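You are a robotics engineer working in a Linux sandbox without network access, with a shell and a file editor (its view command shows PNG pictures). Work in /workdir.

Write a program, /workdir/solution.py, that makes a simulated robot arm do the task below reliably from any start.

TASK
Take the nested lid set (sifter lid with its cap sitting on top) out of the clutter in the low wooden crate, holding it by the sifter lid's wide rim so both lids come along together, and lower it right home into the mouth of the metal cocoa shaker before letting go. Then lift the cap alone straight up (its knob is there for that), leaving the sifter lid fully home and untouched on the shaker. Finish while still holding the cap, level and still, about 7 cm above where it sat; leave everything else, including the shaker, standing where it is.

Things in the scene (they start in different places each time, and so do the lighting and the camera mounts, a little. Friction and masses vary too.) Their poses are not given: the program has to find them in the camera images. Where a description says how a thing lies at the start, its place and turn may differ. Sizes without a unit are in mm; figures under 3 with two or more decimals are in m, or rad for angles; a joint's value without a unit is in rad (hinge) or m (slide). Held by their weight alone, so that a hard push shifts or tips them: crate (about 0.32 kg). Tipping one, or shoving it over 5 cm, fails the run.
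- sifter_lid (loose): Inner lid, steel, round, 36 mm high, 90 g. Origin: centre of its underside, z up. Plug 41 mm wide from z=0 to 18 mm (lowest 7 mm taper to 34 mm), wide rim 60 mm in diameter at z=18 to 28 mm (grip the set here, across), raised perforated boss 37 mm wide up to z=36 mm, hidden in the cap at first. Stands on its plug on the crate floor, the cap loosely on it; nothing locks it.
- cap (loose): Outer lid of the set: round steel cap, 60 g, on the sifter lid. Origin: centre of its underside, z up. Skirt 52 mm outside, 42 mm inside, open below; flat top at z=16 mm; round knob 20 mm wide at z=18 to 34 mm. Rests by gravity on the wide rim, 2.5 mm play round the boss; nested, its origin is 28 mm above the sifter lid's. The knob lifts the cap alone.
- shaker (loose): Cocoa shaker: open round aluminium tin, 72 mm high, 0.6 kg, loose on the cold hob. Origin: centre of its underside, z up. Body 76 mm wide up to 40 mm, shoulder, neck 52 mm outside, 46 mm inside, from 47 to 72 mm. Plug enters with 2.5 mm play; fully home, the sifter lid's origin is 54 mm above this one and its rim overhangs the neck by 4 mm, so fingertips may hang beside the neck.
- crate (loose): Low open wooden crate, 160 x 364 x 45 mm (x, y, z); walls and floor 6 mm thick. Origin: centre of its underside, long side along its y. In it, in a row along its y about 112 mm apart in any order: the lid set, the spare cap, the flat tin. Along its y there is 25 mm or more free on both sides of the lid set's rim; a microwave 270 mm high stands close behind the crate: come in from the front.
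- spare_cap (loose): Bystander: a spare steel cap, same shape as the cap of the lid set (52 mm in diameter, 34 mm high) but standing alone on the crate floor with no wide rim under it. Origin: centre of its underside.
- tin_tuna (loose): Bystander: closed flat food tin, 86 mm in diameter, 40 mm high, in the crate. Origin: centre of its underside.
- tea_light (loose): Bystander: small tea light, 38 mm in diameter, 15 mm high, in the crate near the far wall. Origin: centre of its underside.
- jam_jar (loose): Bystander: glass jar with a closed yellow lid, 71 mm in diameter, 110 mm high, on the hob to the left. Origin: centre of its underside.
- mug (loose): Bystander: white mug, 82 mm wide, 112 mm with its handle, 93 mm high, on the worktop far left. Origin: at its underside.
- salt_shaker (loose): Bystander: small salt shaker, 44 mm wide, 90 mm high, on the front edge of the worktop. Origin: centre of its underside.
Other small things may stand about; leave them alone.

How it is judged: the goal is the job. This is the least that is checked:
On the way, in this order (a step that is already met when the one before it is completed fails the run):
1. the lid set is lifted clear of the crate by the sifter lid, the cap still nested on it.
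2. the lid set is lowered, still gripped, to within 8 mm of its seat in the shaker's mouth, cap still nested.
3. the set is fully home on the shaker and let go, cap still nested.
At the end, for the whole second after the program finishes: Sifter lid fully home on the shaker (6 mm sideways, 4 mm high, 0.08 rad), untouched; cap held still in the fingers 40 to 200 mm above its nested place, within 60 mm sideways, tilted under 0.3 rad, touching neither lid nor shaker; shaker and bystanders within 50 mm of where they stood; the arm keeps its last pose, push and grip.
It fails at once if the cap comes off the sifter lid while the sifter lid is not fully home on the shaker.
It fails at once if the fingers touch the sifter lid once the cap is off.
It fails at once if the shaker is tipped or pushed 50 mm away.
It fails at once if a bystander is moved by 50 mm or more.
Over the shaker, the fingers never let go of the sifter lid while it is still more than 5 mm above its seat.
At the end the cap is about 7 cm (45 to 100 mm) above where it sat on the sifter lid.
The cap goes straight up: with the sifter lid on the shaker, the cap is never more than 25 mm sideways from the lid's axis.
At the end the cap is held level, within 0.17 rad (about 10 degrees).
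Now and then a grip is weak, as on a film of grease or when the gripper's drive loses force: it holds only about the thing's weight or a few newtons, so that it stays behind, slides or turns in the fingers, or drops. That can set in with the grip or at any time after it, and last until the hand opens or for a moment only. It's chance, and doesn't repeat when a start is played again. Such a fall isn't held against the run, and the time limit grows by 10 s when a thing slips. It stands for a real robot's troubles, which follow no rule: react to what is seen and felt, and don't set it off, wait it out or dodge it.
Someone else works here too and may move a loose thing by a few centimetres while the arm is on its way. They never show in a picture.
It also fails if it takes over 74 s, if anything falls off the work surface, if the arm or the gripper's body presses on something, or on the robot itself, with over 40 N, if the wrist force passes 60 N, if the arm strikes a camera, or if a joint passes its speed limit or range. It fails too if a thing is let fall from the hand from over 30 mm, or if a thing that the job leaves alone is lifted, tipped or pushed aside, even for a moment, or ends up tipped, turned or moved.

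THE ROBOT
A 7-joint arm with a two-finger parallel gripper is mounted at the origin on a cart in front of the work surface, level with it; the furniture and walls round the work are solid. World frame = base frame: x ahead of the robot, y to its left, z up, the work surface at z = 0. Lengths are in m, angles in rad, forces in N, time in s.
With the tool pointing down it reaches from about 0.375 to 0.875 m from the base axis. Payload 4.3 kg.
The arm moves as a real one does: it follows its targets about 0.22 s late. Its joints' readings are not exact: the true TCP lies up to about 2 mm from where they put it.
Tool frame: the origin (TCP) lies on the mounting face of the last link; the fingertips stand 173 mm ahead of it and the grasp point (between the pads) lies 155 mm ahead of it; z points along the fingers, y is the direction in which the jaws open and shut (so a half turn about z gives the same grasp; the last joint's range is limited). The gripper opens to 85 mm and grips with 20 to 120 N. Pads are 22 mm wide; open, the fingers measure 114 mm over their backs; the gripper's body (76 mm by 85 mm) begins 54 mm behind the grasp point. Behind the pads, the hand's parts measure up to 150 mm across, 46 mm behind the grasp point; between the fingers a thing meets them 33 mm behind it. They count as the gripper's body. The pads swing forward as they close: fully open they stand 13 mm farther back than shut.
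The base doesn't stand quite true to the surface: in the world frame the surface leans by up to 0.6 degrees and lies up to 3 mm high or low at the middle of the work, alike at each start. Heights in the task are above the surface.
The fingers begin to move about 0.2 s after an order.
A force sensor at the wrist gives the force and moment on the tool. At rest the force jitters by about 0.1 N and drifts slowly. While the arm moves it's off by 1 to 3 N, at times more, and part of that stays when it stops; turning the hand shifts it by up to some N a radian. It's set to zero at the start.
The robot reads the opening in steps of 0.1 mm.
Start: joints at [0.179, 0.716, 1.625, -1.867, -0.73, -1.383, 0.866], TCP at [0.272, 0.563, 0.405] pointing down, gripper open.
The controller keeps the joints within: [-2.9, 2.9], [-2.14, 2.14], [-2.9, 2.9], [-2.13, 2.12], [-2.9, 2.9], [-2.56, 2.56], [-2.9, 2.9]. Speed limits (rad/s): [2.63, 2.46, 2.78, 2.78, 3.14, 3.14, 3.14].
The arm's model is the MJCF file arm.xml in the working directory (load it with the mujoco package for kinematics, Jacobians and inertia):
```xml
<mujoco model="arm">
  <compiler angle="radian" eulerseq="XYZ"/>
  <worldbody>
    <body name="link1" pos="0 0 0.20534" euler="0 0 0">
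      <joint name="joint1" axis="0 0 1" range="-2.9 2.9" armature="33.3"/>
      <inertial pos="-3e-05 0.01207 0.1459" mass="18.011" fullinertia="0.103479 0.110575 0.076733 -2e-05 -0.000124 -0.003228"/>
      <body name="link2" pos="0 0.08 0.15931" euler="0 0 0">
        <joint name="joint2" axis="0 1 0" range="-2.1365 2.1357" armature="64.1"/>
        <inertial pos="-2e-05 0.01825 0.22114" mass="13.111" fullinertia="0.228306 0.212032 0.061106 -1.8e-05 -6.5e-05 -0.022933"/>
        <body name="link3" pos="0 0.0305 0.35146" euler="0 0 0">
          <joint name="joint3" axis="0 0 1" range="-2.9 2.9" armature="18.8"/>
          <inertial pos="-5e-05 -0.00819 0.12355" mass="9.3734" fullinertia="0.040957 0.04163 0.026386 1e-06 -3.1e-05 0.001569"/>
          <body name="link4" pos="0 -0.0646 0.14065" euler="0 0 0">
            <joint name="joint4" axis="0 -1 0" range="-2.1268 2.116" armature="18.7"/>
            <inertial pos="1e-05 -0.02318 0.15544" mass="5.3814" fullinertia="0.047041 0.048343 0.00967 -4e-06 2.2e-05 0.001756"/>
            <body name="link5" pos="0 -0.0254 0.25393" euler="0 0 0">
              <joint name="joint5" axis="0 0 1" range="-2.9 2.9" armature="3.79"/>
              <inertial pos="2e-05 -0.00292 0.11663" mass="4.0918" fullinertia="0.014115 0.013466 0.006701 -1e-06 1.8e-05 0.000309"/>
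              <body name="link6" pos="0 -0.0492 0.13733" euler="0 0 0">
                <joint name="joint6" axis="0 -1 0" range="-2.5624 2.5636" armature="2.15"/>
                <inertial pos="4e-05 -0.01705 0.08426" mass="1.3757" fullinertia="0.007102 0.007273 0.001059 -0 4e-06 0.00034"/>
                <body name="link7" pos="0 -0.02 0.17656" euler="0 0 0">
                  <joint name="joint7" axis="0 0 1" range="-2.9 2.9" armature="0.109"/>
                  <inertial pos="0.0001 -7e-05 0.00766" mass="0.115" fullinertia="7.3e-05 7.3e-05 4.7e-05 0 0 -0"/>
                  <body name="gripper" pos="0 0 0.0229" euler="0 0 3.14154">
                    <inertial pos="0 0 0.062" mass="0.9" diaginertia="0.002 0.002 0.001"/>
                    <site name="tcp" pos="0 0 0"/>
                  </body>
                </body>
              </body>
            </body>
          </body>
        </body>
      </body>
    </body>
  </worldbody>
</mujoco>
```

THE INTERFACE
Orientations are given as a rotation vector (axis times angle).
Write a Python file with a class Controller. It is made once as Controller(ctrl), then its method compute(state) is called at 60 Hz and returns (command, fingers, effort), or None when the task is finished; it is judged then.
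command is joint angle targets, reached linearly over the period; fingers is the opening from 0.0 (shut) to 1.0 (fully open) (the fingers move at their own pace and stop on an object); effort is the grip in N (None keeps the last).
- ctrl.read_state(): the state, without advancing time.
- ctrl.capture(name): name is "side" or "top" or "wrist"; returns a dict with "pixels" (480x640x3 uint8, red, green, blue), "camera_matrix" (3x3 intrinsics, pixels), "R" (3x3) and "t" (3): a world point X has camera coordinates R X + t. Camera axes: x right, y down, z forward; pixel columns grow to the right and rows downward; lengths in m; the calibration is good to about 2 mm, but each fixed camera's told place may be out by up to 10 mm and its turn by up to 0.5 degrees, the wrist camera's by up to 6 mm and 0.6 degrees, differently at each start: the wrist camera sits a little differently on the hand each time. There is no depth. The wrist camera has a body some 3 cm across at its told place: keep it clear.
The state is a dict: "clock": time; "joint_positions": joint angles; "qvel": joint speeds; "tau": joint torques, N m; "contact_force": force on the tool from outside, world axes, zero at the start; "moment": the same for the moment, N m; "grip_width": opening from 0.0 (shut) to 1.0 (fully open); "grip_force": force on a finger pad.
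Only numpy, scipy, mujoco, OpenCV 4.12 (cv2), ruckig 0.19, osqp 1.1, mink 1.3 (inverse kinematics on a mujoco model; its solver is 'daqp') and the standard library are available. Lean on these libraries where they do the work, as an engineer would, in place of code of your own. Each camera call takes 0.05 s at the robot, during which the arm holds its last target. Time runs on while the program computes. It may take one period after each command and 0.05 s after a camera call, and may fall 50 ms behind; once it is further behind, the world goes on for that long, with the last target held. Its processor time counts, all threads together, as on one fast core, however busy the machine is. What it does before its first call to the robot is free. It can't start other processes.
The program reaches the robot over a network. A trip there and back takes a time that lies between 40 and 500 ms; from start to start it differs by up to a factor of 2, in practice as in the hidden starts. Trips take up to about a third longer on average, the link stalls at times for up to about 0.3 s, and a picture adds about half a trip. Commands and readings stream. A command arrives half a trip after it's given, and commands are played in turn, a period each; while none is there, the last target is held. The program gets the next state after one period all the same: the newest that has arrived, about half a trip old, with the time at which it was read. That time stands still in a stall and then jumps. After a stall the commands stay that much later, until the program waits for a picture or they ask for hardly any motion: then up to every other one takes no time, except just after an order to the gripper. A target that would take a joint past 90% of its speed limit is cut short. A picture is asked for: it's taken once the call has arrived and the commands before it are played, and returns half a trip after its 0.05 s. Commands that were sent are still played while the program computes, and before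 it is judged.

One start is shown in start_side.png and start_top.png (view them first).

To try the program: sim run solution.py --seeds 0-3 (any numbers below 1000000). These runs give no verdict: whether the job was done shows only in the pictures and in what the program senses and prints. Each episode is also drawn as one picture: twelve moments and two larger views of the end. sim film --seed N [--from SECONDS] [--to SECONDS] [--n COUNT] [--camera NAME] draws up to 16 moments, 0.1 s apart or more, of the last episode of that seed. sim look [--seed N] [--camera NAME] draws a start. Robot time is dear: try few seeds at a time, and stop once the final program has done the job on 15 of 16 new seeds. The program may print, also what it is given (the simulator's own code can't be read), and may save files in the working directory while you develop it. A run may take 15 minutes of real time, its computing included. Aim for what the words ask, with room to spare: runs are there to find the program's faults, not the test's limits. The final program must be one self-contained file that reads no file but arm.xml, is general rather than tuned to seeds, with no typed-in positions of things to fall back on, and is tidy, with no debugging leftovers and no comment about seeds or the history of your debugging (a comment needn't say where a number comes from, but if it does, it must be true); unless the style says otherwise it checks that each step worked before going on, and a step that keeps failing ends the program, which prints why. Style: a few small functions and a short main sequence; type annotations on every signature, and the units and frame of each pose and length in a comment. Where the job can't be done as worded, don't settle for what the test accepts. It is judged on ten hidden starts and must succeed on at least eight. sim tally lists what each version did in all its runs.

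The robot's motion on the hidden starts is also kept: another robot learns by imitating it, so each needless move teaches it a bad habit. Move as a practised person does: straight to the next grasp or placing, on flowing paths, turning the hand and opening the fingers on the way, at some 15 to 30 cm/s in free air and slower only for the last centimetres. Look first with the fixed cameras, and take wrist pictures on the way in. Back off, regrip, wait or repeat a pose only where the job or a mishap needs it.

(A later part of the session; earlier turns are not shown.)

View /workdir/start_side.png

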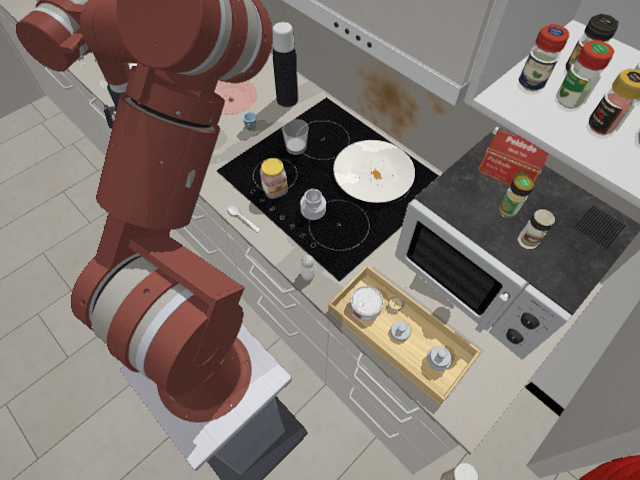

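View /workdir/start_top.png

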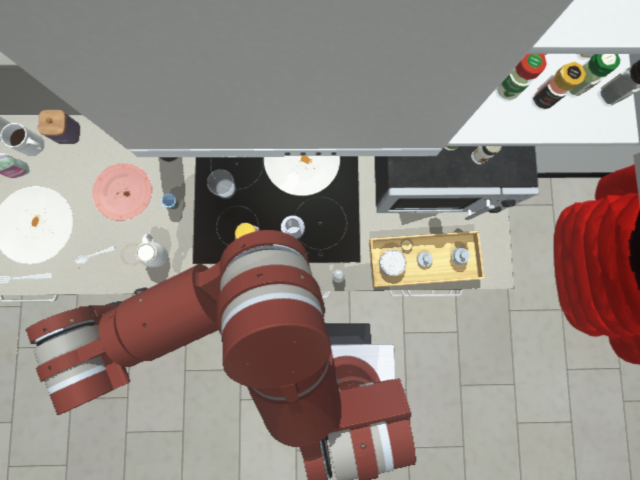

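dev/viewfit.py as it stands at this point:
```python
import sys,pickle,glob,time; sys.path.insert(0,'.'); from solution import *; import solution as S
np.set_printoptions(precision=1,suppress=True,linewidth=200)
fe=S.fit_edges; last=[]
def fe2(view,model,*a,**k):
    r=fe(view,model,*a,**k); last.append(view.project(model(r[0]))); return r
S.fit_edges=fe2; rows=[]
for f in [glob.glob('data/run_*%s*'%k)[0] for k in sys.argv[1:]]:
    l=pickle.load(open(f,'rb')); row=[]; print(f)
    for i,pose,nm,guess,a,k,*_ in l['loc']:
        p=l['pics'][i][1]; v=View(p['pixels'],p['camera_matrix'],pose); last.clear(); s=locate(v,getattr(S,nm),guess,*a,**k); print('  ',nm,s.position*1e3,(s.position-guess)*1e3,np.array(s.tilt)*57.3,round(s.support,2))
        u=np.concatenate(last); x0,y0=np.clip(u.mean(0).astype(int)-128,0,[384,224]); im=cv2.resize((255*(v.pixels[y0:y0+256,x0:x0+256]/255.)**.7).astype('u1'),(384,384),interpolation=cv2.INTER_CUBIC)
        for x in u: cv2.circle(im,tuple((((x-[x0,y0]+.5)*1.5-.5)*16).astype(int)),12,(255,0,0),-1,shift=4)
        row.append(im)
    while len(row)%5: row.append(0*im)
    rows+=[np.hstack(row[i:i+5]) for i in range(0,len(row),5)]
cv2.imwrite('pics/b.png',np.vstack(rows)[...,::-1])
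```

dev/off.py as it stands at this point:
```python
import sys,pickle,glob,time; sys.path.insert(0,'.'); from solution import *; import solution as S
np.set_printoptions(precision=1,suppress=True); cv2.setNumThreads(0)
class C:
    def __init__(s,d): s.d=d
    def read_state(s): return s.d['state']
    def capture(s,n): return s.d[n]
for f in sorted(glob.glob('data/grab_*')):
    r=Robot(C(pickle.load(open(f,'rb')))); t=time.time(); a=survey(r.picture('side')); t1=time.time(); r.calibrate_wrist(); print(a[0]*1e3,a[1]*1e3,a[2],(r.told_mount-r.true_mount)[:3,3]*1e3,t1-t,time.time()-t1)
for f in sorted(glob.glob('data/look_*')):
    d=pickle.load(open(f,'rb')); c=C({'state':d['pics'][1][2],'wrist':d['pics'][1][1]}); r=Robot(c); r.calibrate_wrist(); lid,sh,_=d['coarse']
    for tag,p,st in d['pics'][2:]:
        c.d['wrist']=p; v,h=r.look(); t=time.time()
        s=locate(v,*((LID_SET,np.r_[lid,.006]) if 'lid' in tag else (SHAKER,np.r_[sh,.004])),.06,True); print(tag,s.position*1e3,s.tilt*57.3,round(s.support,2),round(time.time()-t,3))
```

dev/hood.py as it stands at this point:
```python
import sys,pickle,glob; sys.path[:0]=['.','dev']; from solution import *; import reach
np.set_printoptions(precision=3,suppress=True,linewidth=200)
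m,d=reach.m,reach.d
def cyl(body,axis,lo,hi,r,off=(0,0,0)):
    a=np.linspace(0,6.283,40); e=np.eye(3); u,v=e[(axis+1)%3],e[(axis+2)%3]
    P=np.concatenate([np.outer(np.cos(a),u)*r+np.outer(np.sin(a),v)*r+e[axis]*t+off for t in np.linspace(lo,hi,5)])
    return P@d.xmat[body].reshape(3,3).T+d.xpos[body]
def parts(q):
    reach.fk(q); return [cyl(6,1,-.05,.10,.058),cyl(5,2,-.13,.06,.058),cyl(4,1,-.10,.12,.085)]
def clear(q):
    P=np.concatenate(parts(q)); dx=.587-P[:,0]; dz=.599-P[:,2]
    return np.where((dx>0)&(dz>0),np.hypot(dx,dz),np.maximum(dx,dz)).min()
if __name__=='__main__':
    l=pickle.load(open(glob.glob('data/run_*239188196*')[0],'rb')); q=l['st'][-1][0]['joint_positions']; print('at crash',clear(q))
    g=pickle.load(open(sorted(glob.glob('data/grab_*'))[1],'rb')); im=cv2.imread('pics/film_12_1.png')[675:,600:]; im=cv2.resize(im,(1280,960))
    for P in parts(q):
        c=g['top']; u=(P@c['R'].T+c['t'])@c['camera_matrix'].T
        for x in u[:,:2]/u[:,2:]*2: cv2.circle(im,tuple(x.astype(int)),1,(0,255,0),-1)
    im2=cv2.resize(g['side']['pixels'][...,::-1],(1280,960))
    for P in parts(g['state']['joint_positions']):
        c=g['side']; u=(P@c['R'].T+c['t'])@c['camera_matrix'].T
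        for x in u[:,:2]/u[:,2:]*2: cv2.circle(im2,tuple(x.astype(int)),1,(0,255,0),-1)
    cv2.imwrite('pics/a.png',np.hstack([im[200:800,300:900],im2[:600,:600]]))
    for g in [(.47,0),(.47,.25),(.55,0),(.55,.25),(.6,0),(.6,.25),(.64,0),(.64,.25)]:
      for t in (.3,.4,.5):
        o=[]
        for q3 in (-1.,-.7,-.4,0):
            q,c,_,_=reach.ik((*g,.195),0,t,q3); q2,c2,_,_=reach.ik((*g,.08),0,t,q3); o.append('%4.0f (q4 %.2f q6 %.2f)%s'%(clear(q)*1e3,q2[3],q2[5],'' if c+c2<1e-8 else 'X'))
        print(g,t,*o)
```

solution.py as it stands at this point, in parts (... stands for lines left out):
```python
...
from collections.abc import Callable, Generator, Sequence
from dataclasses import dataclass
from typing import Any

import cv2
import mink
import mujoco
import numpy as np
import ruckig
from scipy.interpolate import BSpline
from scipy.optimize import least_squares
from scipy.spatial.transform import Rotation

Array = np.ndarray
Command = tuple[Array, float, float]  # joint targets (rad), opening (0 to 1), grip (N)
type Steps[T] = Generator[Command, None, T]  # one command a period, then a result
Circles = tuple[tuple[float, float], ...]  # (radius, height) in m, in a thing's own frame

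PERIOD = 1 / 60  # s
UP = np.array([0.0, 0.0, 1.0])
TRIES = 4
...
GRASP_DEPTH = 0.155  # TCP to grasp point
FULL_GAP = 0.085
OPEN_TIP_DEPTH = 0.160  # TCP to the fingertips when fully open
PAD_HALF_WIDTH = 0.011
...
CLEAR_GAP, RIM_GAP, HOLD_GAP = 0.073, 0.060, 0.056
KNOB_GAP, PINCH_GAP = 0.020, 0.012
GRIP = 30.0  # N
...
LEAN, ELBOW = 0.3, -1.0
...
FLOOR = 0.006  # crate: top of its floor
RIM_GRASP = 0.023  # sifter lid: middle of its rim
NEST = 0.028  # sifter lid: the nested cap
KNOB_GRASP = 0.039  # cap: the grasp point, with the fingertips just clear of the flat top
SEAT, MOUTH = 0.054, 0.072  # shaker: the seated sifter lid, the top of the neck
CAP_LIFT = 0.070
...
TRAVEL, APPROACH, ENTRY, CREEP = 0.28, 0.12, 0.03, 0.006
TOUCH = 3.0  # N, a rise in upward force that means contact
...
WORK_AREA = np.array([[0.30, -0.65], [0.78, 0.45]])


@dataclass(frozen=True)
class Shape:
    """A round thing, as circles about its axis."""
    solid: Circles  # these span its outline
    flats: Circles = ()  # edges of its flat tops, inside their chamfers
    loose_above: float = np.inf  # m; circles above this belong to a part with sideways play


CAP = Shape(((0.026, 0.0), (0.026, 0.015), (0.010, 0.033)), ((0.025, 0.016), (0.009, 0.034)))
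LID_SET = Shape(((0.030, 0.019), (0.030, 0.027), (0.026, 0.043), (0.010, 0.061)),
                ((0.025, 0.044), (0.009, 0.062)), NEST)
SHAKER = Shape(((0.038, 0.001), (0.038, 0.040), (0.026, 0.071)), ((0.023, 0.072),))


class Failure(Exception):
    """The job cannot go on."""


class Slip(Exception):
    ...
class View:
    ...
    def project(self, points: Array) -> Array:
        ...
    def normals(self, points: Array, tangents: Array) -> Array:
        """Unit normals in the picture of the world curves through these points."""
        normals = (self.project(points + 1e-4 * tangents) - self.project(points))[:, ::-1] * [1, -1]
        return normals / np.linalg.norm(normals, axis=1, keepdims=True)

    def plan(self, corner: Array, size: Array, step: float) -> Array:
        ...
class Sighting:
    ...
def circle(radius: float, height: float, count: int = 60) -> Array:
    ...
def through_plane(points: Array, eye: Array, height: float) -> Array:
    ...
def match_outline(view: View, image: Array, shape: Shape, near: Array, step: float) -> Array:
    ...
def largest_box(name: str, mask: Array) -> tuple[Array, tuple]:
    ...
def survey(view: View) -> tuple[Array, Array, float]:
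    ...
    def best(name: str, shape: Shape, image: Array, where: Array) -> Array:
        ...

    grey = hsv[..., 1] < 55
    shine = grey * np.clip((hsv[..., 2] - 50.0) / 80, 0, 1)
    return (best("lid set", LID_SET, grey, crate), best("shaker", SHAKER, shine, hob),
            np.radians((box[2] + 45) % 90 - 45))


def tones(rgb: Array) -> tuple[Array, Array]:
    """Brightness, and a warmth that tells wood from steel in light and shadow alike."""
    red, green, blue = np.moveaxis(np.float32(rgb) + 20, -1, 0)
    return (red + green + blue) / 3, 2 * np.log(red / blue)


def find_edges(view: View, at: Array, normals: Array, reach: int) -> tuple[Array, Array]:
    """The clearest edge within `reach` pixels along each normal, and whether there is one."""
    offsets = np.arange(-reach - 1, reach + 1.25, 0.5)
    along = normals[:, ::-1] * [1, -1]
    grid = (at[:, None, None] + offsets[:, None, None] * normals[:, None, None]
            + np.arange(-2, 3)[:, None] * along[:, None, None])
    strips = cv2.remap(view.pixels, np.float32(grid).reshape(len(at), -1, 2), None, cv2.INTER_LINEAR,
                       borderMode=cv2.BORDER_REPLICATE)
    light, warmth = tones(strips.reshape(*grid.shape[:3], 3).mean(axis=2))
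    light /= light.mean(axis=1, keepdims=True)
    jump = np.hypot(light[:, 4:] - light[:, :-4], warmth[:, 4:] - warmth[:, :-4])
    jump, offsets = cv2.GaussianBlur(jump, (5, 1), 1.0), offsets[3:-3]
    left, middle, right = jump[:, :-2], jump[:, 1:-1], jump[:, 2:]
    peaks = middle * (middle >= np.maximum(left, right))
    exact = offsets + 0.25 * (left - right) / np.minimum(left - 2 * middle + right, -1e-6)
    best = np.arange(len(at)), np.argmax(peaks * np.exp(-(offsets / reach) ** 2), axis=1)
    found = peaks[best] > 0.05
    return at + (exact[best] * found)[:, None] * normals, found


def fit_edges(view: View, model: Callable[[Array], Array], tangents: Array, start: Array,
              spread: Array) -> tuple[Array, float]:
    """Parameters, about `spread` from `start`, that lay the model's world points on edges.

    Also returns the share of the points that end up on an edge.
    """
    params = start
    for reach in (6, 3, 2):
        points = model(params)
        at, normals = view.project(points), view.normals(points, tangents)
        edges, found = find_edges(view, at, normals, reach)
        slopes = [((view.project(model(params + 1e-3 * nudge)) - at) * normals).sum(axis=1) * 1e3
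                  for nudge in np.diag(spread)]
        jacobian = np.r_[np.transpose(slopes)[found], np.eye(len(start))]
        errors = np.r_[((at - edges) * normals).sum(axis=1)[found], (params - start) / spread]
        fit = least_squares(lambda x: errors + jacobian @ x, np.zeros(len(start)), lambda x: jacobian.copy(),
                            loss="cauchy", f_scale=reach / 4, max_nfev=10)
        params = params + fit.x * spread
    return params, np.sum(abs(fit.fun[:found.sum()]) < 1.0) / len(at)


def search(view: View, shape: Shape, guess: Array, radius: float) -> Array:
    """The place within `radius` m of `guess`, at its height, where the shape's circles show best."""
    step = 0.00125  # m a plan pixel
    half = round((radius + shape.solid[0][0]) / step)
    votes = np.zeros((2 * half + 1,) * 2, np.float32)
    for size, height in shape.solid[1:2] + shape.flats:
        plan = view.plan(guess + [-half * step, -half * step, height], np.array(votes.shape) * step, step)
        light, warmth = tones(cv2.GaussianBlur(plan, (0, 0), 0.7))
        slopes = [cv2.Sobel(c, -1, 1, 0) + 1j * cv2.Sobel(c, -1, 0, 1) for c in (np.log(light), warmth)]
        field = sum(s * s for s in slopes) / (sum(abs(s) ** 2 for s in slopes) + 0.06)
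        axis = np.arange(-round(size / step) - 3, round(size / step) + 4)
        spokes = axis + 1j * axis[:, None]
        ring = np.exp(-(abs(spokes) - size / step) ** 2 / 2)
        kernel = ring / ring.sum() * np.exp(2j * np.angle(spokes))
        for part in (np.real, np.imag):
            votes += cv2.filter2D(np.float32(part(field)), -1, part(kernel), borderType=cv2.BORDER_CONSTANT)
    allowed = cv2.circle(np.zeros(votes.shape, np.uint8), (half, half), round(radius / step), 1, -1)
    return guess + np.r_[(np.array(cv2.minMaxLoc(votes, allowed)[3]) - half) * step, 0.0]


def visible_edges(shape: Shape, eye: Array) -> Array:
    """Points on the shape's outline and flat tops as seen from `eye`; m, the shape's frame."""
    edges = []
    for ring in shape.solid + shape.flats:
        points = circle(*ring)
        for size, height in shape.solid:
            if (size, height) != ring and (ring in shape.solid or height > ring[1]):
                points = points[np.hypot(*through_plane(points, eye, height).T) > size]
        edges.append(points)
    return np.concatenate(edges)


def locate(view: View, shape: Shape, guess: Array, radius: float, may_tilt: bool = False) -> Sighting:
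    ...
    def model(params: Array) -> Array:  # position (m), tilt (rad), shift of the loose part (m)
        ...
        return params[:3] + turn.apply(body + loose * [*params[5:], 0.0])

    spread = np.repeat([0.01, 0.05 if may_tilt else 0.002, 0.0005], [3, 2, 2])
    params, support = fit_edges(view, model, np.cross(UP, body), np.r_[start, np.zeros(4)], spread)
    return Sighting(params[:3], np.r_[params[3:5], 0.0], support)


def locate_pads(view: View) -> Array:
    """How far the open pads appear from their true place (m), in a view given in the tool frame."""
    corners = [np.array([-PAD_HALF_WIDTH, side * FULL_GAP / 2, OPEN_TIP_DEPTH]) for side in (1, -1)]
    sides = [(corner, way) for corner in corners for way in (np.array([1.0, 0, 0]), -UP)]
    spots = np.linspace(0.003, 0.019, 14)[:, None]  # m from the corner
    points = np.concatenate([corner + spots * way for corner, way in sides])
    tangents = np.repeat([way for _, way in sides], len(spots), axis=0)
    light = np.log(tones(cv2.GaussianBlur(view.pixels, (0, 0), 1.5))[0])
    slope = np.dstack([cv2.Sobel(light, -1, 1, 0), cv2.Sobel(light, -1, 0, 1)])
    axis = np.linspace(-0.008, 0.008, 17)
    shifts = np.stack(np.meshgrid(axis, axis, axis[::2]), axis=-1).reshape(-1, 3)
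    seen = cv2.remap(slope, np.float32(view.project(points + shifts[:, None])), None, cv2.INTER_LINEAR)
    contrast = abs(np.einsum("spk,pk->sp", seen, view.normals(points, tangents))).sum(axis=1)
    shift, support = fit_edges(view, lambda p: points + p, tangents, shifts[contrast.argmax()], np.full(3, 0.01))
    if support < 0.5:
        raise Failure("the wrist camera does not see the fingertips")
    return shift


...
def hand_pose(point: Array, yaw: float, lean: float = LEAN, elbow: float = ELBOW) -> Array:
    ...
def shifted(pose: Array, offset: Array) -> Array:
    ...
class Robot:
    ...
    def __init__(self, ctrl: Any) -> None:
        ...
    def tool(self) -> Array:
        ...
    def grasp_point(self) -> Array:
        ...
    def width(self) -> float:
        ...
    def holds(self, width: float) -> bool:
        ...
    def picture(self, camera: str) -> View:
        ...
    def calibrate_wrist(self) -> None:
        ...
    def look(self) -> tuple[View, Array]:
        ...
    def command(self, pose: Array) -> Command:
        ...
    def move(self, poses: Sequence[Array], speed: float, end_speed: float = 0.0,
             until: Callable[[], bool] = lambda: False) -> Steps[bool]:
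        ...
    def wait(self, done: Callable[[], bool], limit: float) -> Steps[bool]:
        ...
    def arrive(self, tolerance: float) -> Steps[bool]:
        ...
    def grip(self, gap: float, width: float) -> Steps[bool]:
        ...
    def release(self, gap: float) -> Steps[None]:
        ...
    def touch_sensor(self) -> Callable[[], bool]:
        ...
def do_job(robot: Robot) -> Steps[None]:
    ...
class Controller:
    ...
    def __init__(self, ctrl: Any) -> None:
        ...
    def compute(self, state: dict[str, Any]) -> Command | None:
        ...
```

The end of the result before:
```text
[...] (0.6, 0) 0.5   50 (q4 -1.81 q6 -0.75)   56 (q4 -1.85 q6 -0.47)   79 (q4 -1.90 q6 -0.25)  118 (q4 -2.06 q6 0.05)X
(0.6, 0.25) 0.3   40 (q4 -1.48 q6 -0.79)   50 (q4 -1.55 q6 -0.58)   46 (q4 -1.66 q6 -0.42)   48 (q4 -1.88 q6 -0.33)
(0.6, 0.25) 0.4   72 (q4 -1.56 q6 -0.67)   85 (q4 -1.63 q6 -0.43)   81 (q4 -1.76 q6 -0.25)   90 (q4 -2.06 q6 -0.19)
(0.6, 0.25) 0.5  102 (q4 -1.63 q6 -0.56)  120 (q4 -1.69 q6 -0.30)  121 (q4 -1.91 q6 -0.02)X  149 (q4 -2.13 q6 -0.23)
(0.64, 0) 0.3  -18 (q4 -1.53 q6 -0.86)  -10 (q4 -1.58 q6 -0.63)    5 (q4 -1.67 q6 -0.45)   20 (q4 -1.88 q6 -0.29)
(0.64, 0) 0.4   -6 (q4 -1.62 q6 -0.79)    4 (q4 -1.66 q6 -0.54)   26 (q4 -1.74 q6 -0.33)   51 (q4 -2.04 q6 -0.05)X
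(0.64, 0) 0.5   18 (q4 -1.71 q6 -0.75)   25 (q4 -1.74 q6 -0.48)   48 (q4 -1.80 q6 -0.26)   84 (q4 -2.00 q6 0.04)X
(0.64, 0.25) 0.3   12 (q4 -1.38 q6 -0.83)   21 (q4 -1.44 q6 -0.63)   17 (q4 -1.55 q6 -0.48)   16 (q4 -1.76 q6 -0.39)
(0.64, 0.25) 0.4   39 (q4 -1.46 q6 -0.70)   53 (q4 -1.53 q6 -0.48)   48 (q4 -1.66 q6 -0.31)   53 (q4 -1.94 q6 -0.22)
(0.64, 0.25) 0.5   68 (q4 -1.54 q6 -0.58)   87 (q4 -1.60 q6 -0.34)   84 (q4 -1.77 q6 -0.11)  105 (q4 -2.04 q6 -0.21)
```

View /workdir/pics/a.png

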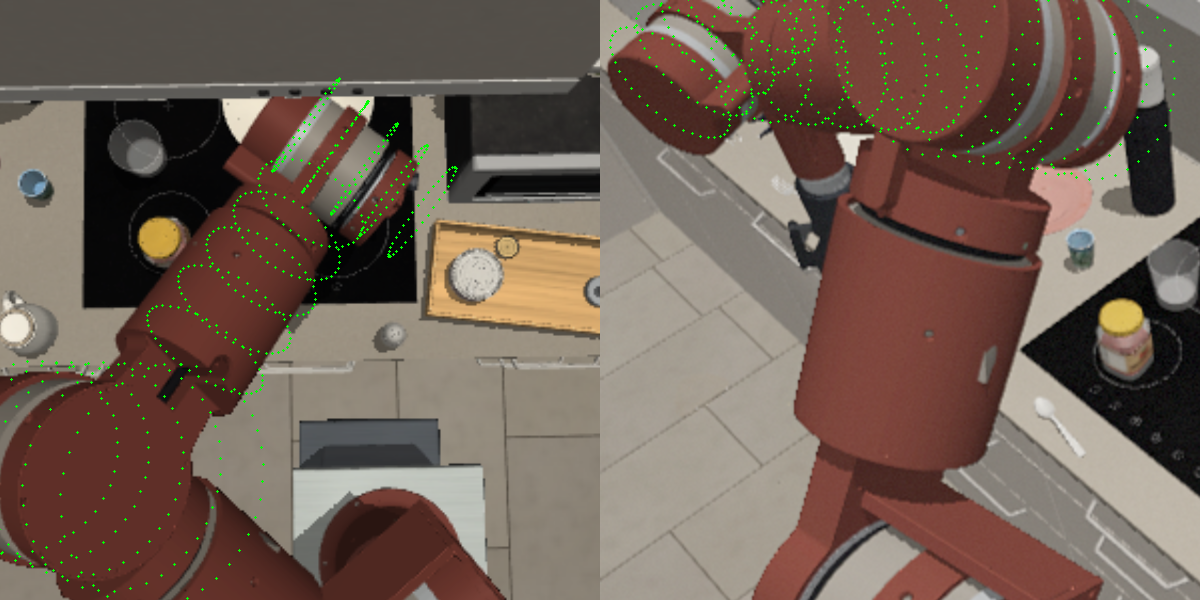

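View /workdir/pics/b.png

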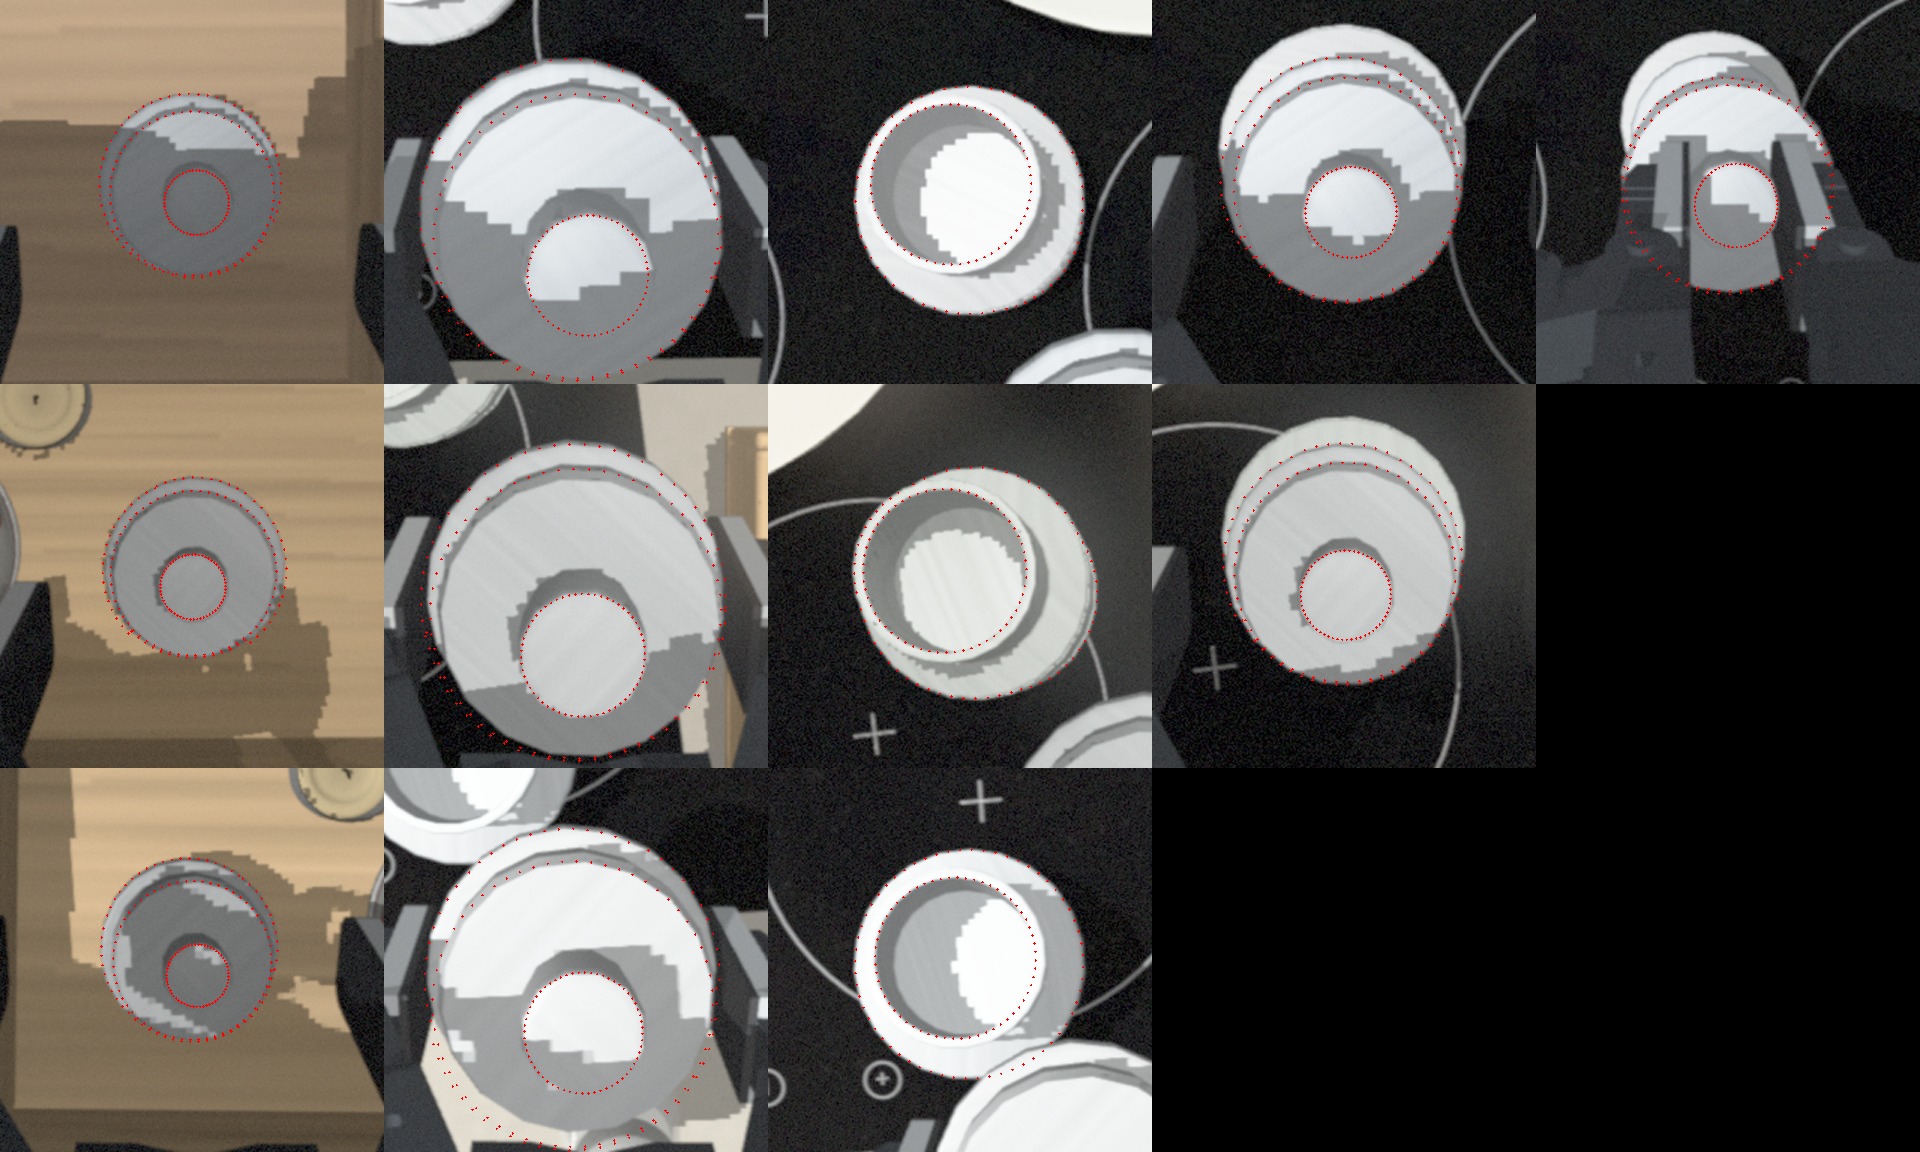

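```bash
cd /workdir; python - <<'E'
s=open('solution.py').read()
a=s.index('def tones'); b=s.index('def search')
s=s[:a]+'''def tones(rgb: Array) -> tuple[Array, Array]:
    """Log brightness, and a warmth that tells wood from steel in light and shadow alike."""
    red, green, blue = np.moveaxis(np.float32(rgb) + 20, -1, 0)
    return np.log(red + green + blue + 60), 3 * np.log(red / blue)


def find_edges(view: View, at: Array, normals: Array, signs: Array, reach: int) -> tuple[Array, Array]:
    """The clearest edge within `reach` pixels along each normal, and whether there is one.

    A sign of +1 or -1 asks for a rise or fall in brightness along the normal, 0 for any change.
    """
    offsets = np.arange(-reach - 1, reach + 1.25, 0.5)
    along = normals[:, ::-1] * [1, -1]
    grid = (at[:, None, None] + offsets[:, None, None] * normals[:, None, None]
            + np.arange(-2, 3)[:, None] * along[:, None, None])
    strips = cv2.remap(view.pixels, np.float32(grid).reshape(len(at), -1, 2), None, cv2.INTER_LINEAR,
                       borderMode=cv2.BORDER_REPLICATE)
    light, warmth = (t[:, 4:] - t[:, :-4] for t in tones(strips.reshape(*grid.shape[:3], 3).mean(axis=2)))
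    jump = np.where(signs[:, None] == 0, np.hypot(light, warmth), signs[:, None] * light)
    jump, offsets = cv2.GaussianBlur(jump, (5, 1), 1.0), offsets[3:-3]
    left, middle, right = jump[:, :-2], jump[:, 1:-1], jump[:, 2:]
    peaks = middle * (middle >= np.maximum(left, right))
    exact = offsets + 0.25 * (left - right) / np.minimum(left - 2 * middle + right, -1e-6)
    best = np.arange(len(at)), np.argmax(peaks * np.exp(-(offsets / reach) ** 2), axis=1)
    found = peaks[best] > 0.03
    return at + (exact[best] * found)[:, None] * normals, found


def fit_edges(view: View, model: Callable[[Array], Array], tangents: Array, signs: Array,
              start: Array, spread: Array) -> tuple[Array, float]:
    """Parameters, about `spread` from `start`, that lay the model's world points on edges.

    Also returns the share of the points that end up on an edge.
    """
    params, points = start, model(start)
    normals = view.normals(points, tangents)
    slopes = np.transpose([((view.project(model(start + 1e-3 * nudge)) - view.project(points)) * normals)
                           .sum(axis=1) * 1e3 for nudge in np.diag(spread)])
    for reach in (9, 5, 3, 2):
        at = view.project(model(params))
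        edges, found = find_edges(view, at, normals, signs, reach)
        gaps = ((edges - at) * normals).sum(axis=1)
        change = np.zeros(len(start))
        for _ in range(4):  # least squares, reweighted to discount stray edges
            weighted = slopes.T * found / (1 + (4 * (gaps - slopes @ change) / reach) ** 2)
            change = np.linalg.solve(weighted @ slopes + np.eye(len(start)),
                                     weighted @ gaps - (params - start) / spread)
        params = params + change * spread
    return params, np.mean(found & (abs(gaps - slopes @ change) < 1.0))


'''+s[b:]
a=s.index('def visible_edges'); b=s.index('def locate_pads')
s=s[:a]+'''def visible_edges(shape: Shape, eye: Array) -> tuple[Array, Array]:
    """Edge points seen from `eye` (both m, the shape's frame), and their signs for find_edges."""
    edges, signs = [], []
    for ring, sign in [(c, 0) for c in shape.solid] + [(c, shape.flat_side) for c in shape.flats]:
        points = circle(*ring)
        for size, height in shape.solid:
            if (size, height) != ring and (sign == 0 or height > ring[1]):
                points = points[np.hypot(*through_plane(points, eye, height).T) > size]
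        edges.append(points)
        signs += [sign] * len(points)
    return np.concatenate(edges), np.array(signs)


def locate(view: View, shape: Shape, guess: Array, radius: float, may_tilt: bool = False) -> Sighting:
    """Find a thing within `radius` m of `guess` in a wrist picture."""
    start, eye = search(view, shape, guess, radius), view.pose[:3, 3]
    body, signs = visible_edges(shape, eye - start)
    loose = body[:, 2:] > shape.loose_above

    def model(params: Array) -> Array:  # position (m), tilt (rad), shift of the loose part (m)
        turn = Rotation.from_rotvec([*params[3:5], 0.0])
        return params[:3] + turn.apply(body + loose * [*params[5:], 0.0])

    spread = np.repeat([0.01, 0.03 if may_tilt else 1e-4, 0.0003], [3, 2, 2])
    towards_eye = (eye - start) / (eye - start)[2]
    fits = [fit_edges(view, model, np.cross(UP, body), signs, np.r_[start + rise * towards_eye, np.zeros(4)], spread)
            for rise in (0.0, -0.008, 0.008)]
    params, support = max(fits, key=lambda fit: fit[1])
    return Sighting(params[:3], np.r_[params[3:5], 0.0], support)


'''+s[b:]
s=s.replace("from scipy.optimize import least_squares\n","").replace("(np.log(light), warmth)]","(light, warmth)]").replace("light = np.log(tones(cv2.GaussianBlur(view.pixels, (0, 0), 1.5))[0])","light = tones(cv2.GaussianBlur(view.pixels, (0, 0), 1.5))[0]")
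s=s.replace("tangents, shifts[contrast.argmax()], np.full(3, 0.01))","tangents, np.zeros(len(points)),\n                               shifts[contrast.argmax()], np.full(3, 0.01))")
s=s.replace('''    loose_above: float = np.inf''','''    flat_side: int = 1  # 1 where the flat lies inside its edge, -1 outside
    loose_above: float = np.inf''').replace("(0.009, 0.062)), NEST)","(0.009, 0.062)), loose_above=NEST)").replace("((0.023, 0.072),))","((0.023, 0.072),), flat_side=-1)")
s=s.replace("[:, ::-1] * [1, -1]\n        return normals","[:, ::-1] * [1, -1]\n        return normals")
open('solution.py','w').write(s)
E
python dev/viewfit.py 934026546 239188196 076182730;  OMP_NUM_THREADS=1 python dev/off.py
sed -i 's/cyl(6,1,-.05,.10,.058)/cyl(6,1,-.025,.135,.058)/' dev/hood.py
cat > dev/hood2.py <<'E'
from hood import *
l=pickle.load(open(glob.glob('data/run_*239188196*')[0],'rb')); print('crash',clear(l['st'][-1][0]['joint_positions']),'sweep',min(clear(s[0]['joint_positions']) for s in l['st'][:280]))
for x in (.45,.48,.51,.54,.57,.6,.62,.65):
  for y in (-.02,.12,.28):
    q3=np.interp(x,[.48,.60],[-1,-.35]); t=np.interp(x,[.54,.64],[.3,.55]); o=[]
    for dx,z,tt in ((-.06,.13,.3),(0,.125,.3),(0,.08,.3),(0,.125,t),(0,.2,t)):
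        q,c,_,_=reach.ik((x+dx,y,z),0,tt,q3); o.append('%4.0f (%.2f %.2f)%s'%(clear(q)*1e3,q[3],q[5],'' if c<1e-8 else 'X'))
    print(x,y,'%.2f %.2f'%(q3,t),*o)
E
PYTHONPATH=dev python dev/hood2.py
```

View /workdir/pics/b.png

```text
data/run_1799219256934026546.pkl
   LID_SET [ 446.4 -436.2    1.1] [ 8.4 -4.2 -4.9] [ 0. -0.  0.] 0.75
   LID_SET [517.9 167.5 102.1] [-0.4  0.3 -3.9] [ 1.1 -0.3  0. ] 0.49
   SHAKER [586.6 210.8   2.3] [ 8.6  0.8 -3.7] [ 0. -0.  0.] 0.85
   LID_SET [586.7 213.   50.7] [-0.3  1.8 -4. ] [2.1 0.8 0. ] 0.57
   CAP [586.8 211.4 147.5] [-0.   0.2 -4.3] [2.  0.7 0. ] 0.45
data/run_1799219256239188196.pkl
   LID_SET [ 448.9 -256.3    0.2] [ 0.9  7.7 -5.8] [ 0. -0.  0.] 0.83
   LID_SET [538.  -21.9  99.7] [-0.1  0.7 -4.3] [ 1.1 -2.1  0. ] 0.57
   SHAKER [605.6  26.9   3. ] [-0.4  8.9 -3. ] [-0. -0.  0.] 0.82
   LID_SET [606.7  27.1  55.3] [ 0.8  0.1 -2.3] [1.1 0.1 0. ] 0.55
data/run_1799219256076182730.pkl
   LID_SET [ 423.1 -155.8   -2.5] [-12.9  -9.8  -8.5] [-0.  0.  0.] 0.78
   LID_SET [439.7  56.1  96.3] [ 0.5 -1.4 -7.3] [-1.4 -0.5  0. ] 0.49
   SHAKER [492.7  85.2   2.9] [-11.3 -12.8  -3.1] [0. 0. 0.] 0.71
[ 458. -310.    6.] [534. 156.   6.] 0.0862055757347266 [ 2.6  0.4 -2.9] 0.4600052833557129 0.0338897705078125
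[ 448. -264.    6.] [606.  18.   6.] -0.12435497552070499 [-0.  -3.7 -1.7] 0.4025688171386719 0.04817318916320801
[ 436. -146.    6.] [504.  98.   6.] -0.07776496962058628 [-2.4  1.   0. ] 0.46624326705932617 0.022968292236328125
[ 438. -432.    6.] [578. 210.   6.] -0.01190419691459969 [-0.8  2.2 -2.2] 0.4599738121032715 0.024407148361206055
[ 440. -256.    6.] [486. 258.   6.] -0.07130746976741664 [3.1 0.4 4.1] 0.42354631423950195 0.040393829345703125
[ 456. -348.    6.] [532.  50.   6.] 0.006622419744713342 [6.2 1.6 1.8] 0.46454381942749023 0.03731679916381836
lid moving [ 422.7 -156.    -3.7] [-0.3  0.1  0. ] 0.82 0.123
lid still [ 423.1 -155.7   -1.9] [-0.1  0.1  0. ] 0.79 0.114
lid low [ 423.1 -156.2   -2.3] [-0.1 -0.1  0. ] 0.74 0.107
sh moving [492.7  85.7   3.1] [ 0.6 -0.2  0. ] 0.72 0.086
sh still [492.6  85.1   1.8] [-0.2 -0.1  0. ] 0.89 0.088
sh above [493.2  85.4   2.7] [-0.7 -0.3  0. ] 0.86 0.098
lid moving [ 448.7 -256.2    0.1] [-0.2  0.1  0. ] 0.88 0.127
lid still [ 448.8 -256.4   -0.1] [-0.2 -0.1  0. ] 0.91 0.122
lid low [ 449.3 -256.3   -0.9] [ 0.2 -1.2  0. ] 0.72 0.128
sh moving [605.5  26.7   3.3] [-0.  -0.2  0. ] 0.99 0.094
sh still [605.5  26.6   2.9] [-0.1 -0.   0. ] 0.99 0.095
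sh above [606.3  26.6   2.9] [-0.1 -0.3  0. ] 0.93 0.094
lid moving [ 446.4 -436.1    2. ] [-0.1  0.1  0. ] 0.74 0.122
lid still [ 446.4 -436.     2.5] [0.1 0.1 0. ] 0.68 0.121
lid low [ 446.6 -436.6    1.5] [-0.  -0.2  0. ] 0.76 0.123
sh moving [586.6 211.1   2.2] [0.3 0.  0. ] 0.89 0.091
sh still [586.7 211.2   1.8] [ 0.3 -0.   0. ] 0.93 0.095
sh above [588.  211.4   1.5] [ 0.4 -0.3  0. ] 0.98 0.095
Traceback (most recent call last):
  File "/workdir/dev/hood2.py", line 1, in <module>
    from hood import *
  File "/workdir/dev/hood.py", line 1, in <module>
    import sys,pickle,glob; sys.path[:0]=['.','dev']; from solution import *; import reach
                                                      ^^^^^^^^^^^^^^^^^^^^^^
  File "/workdir/solution.py", line 10, in <module>
    import cv2
ModuleNotFoundError: No module named 'cv2'
```

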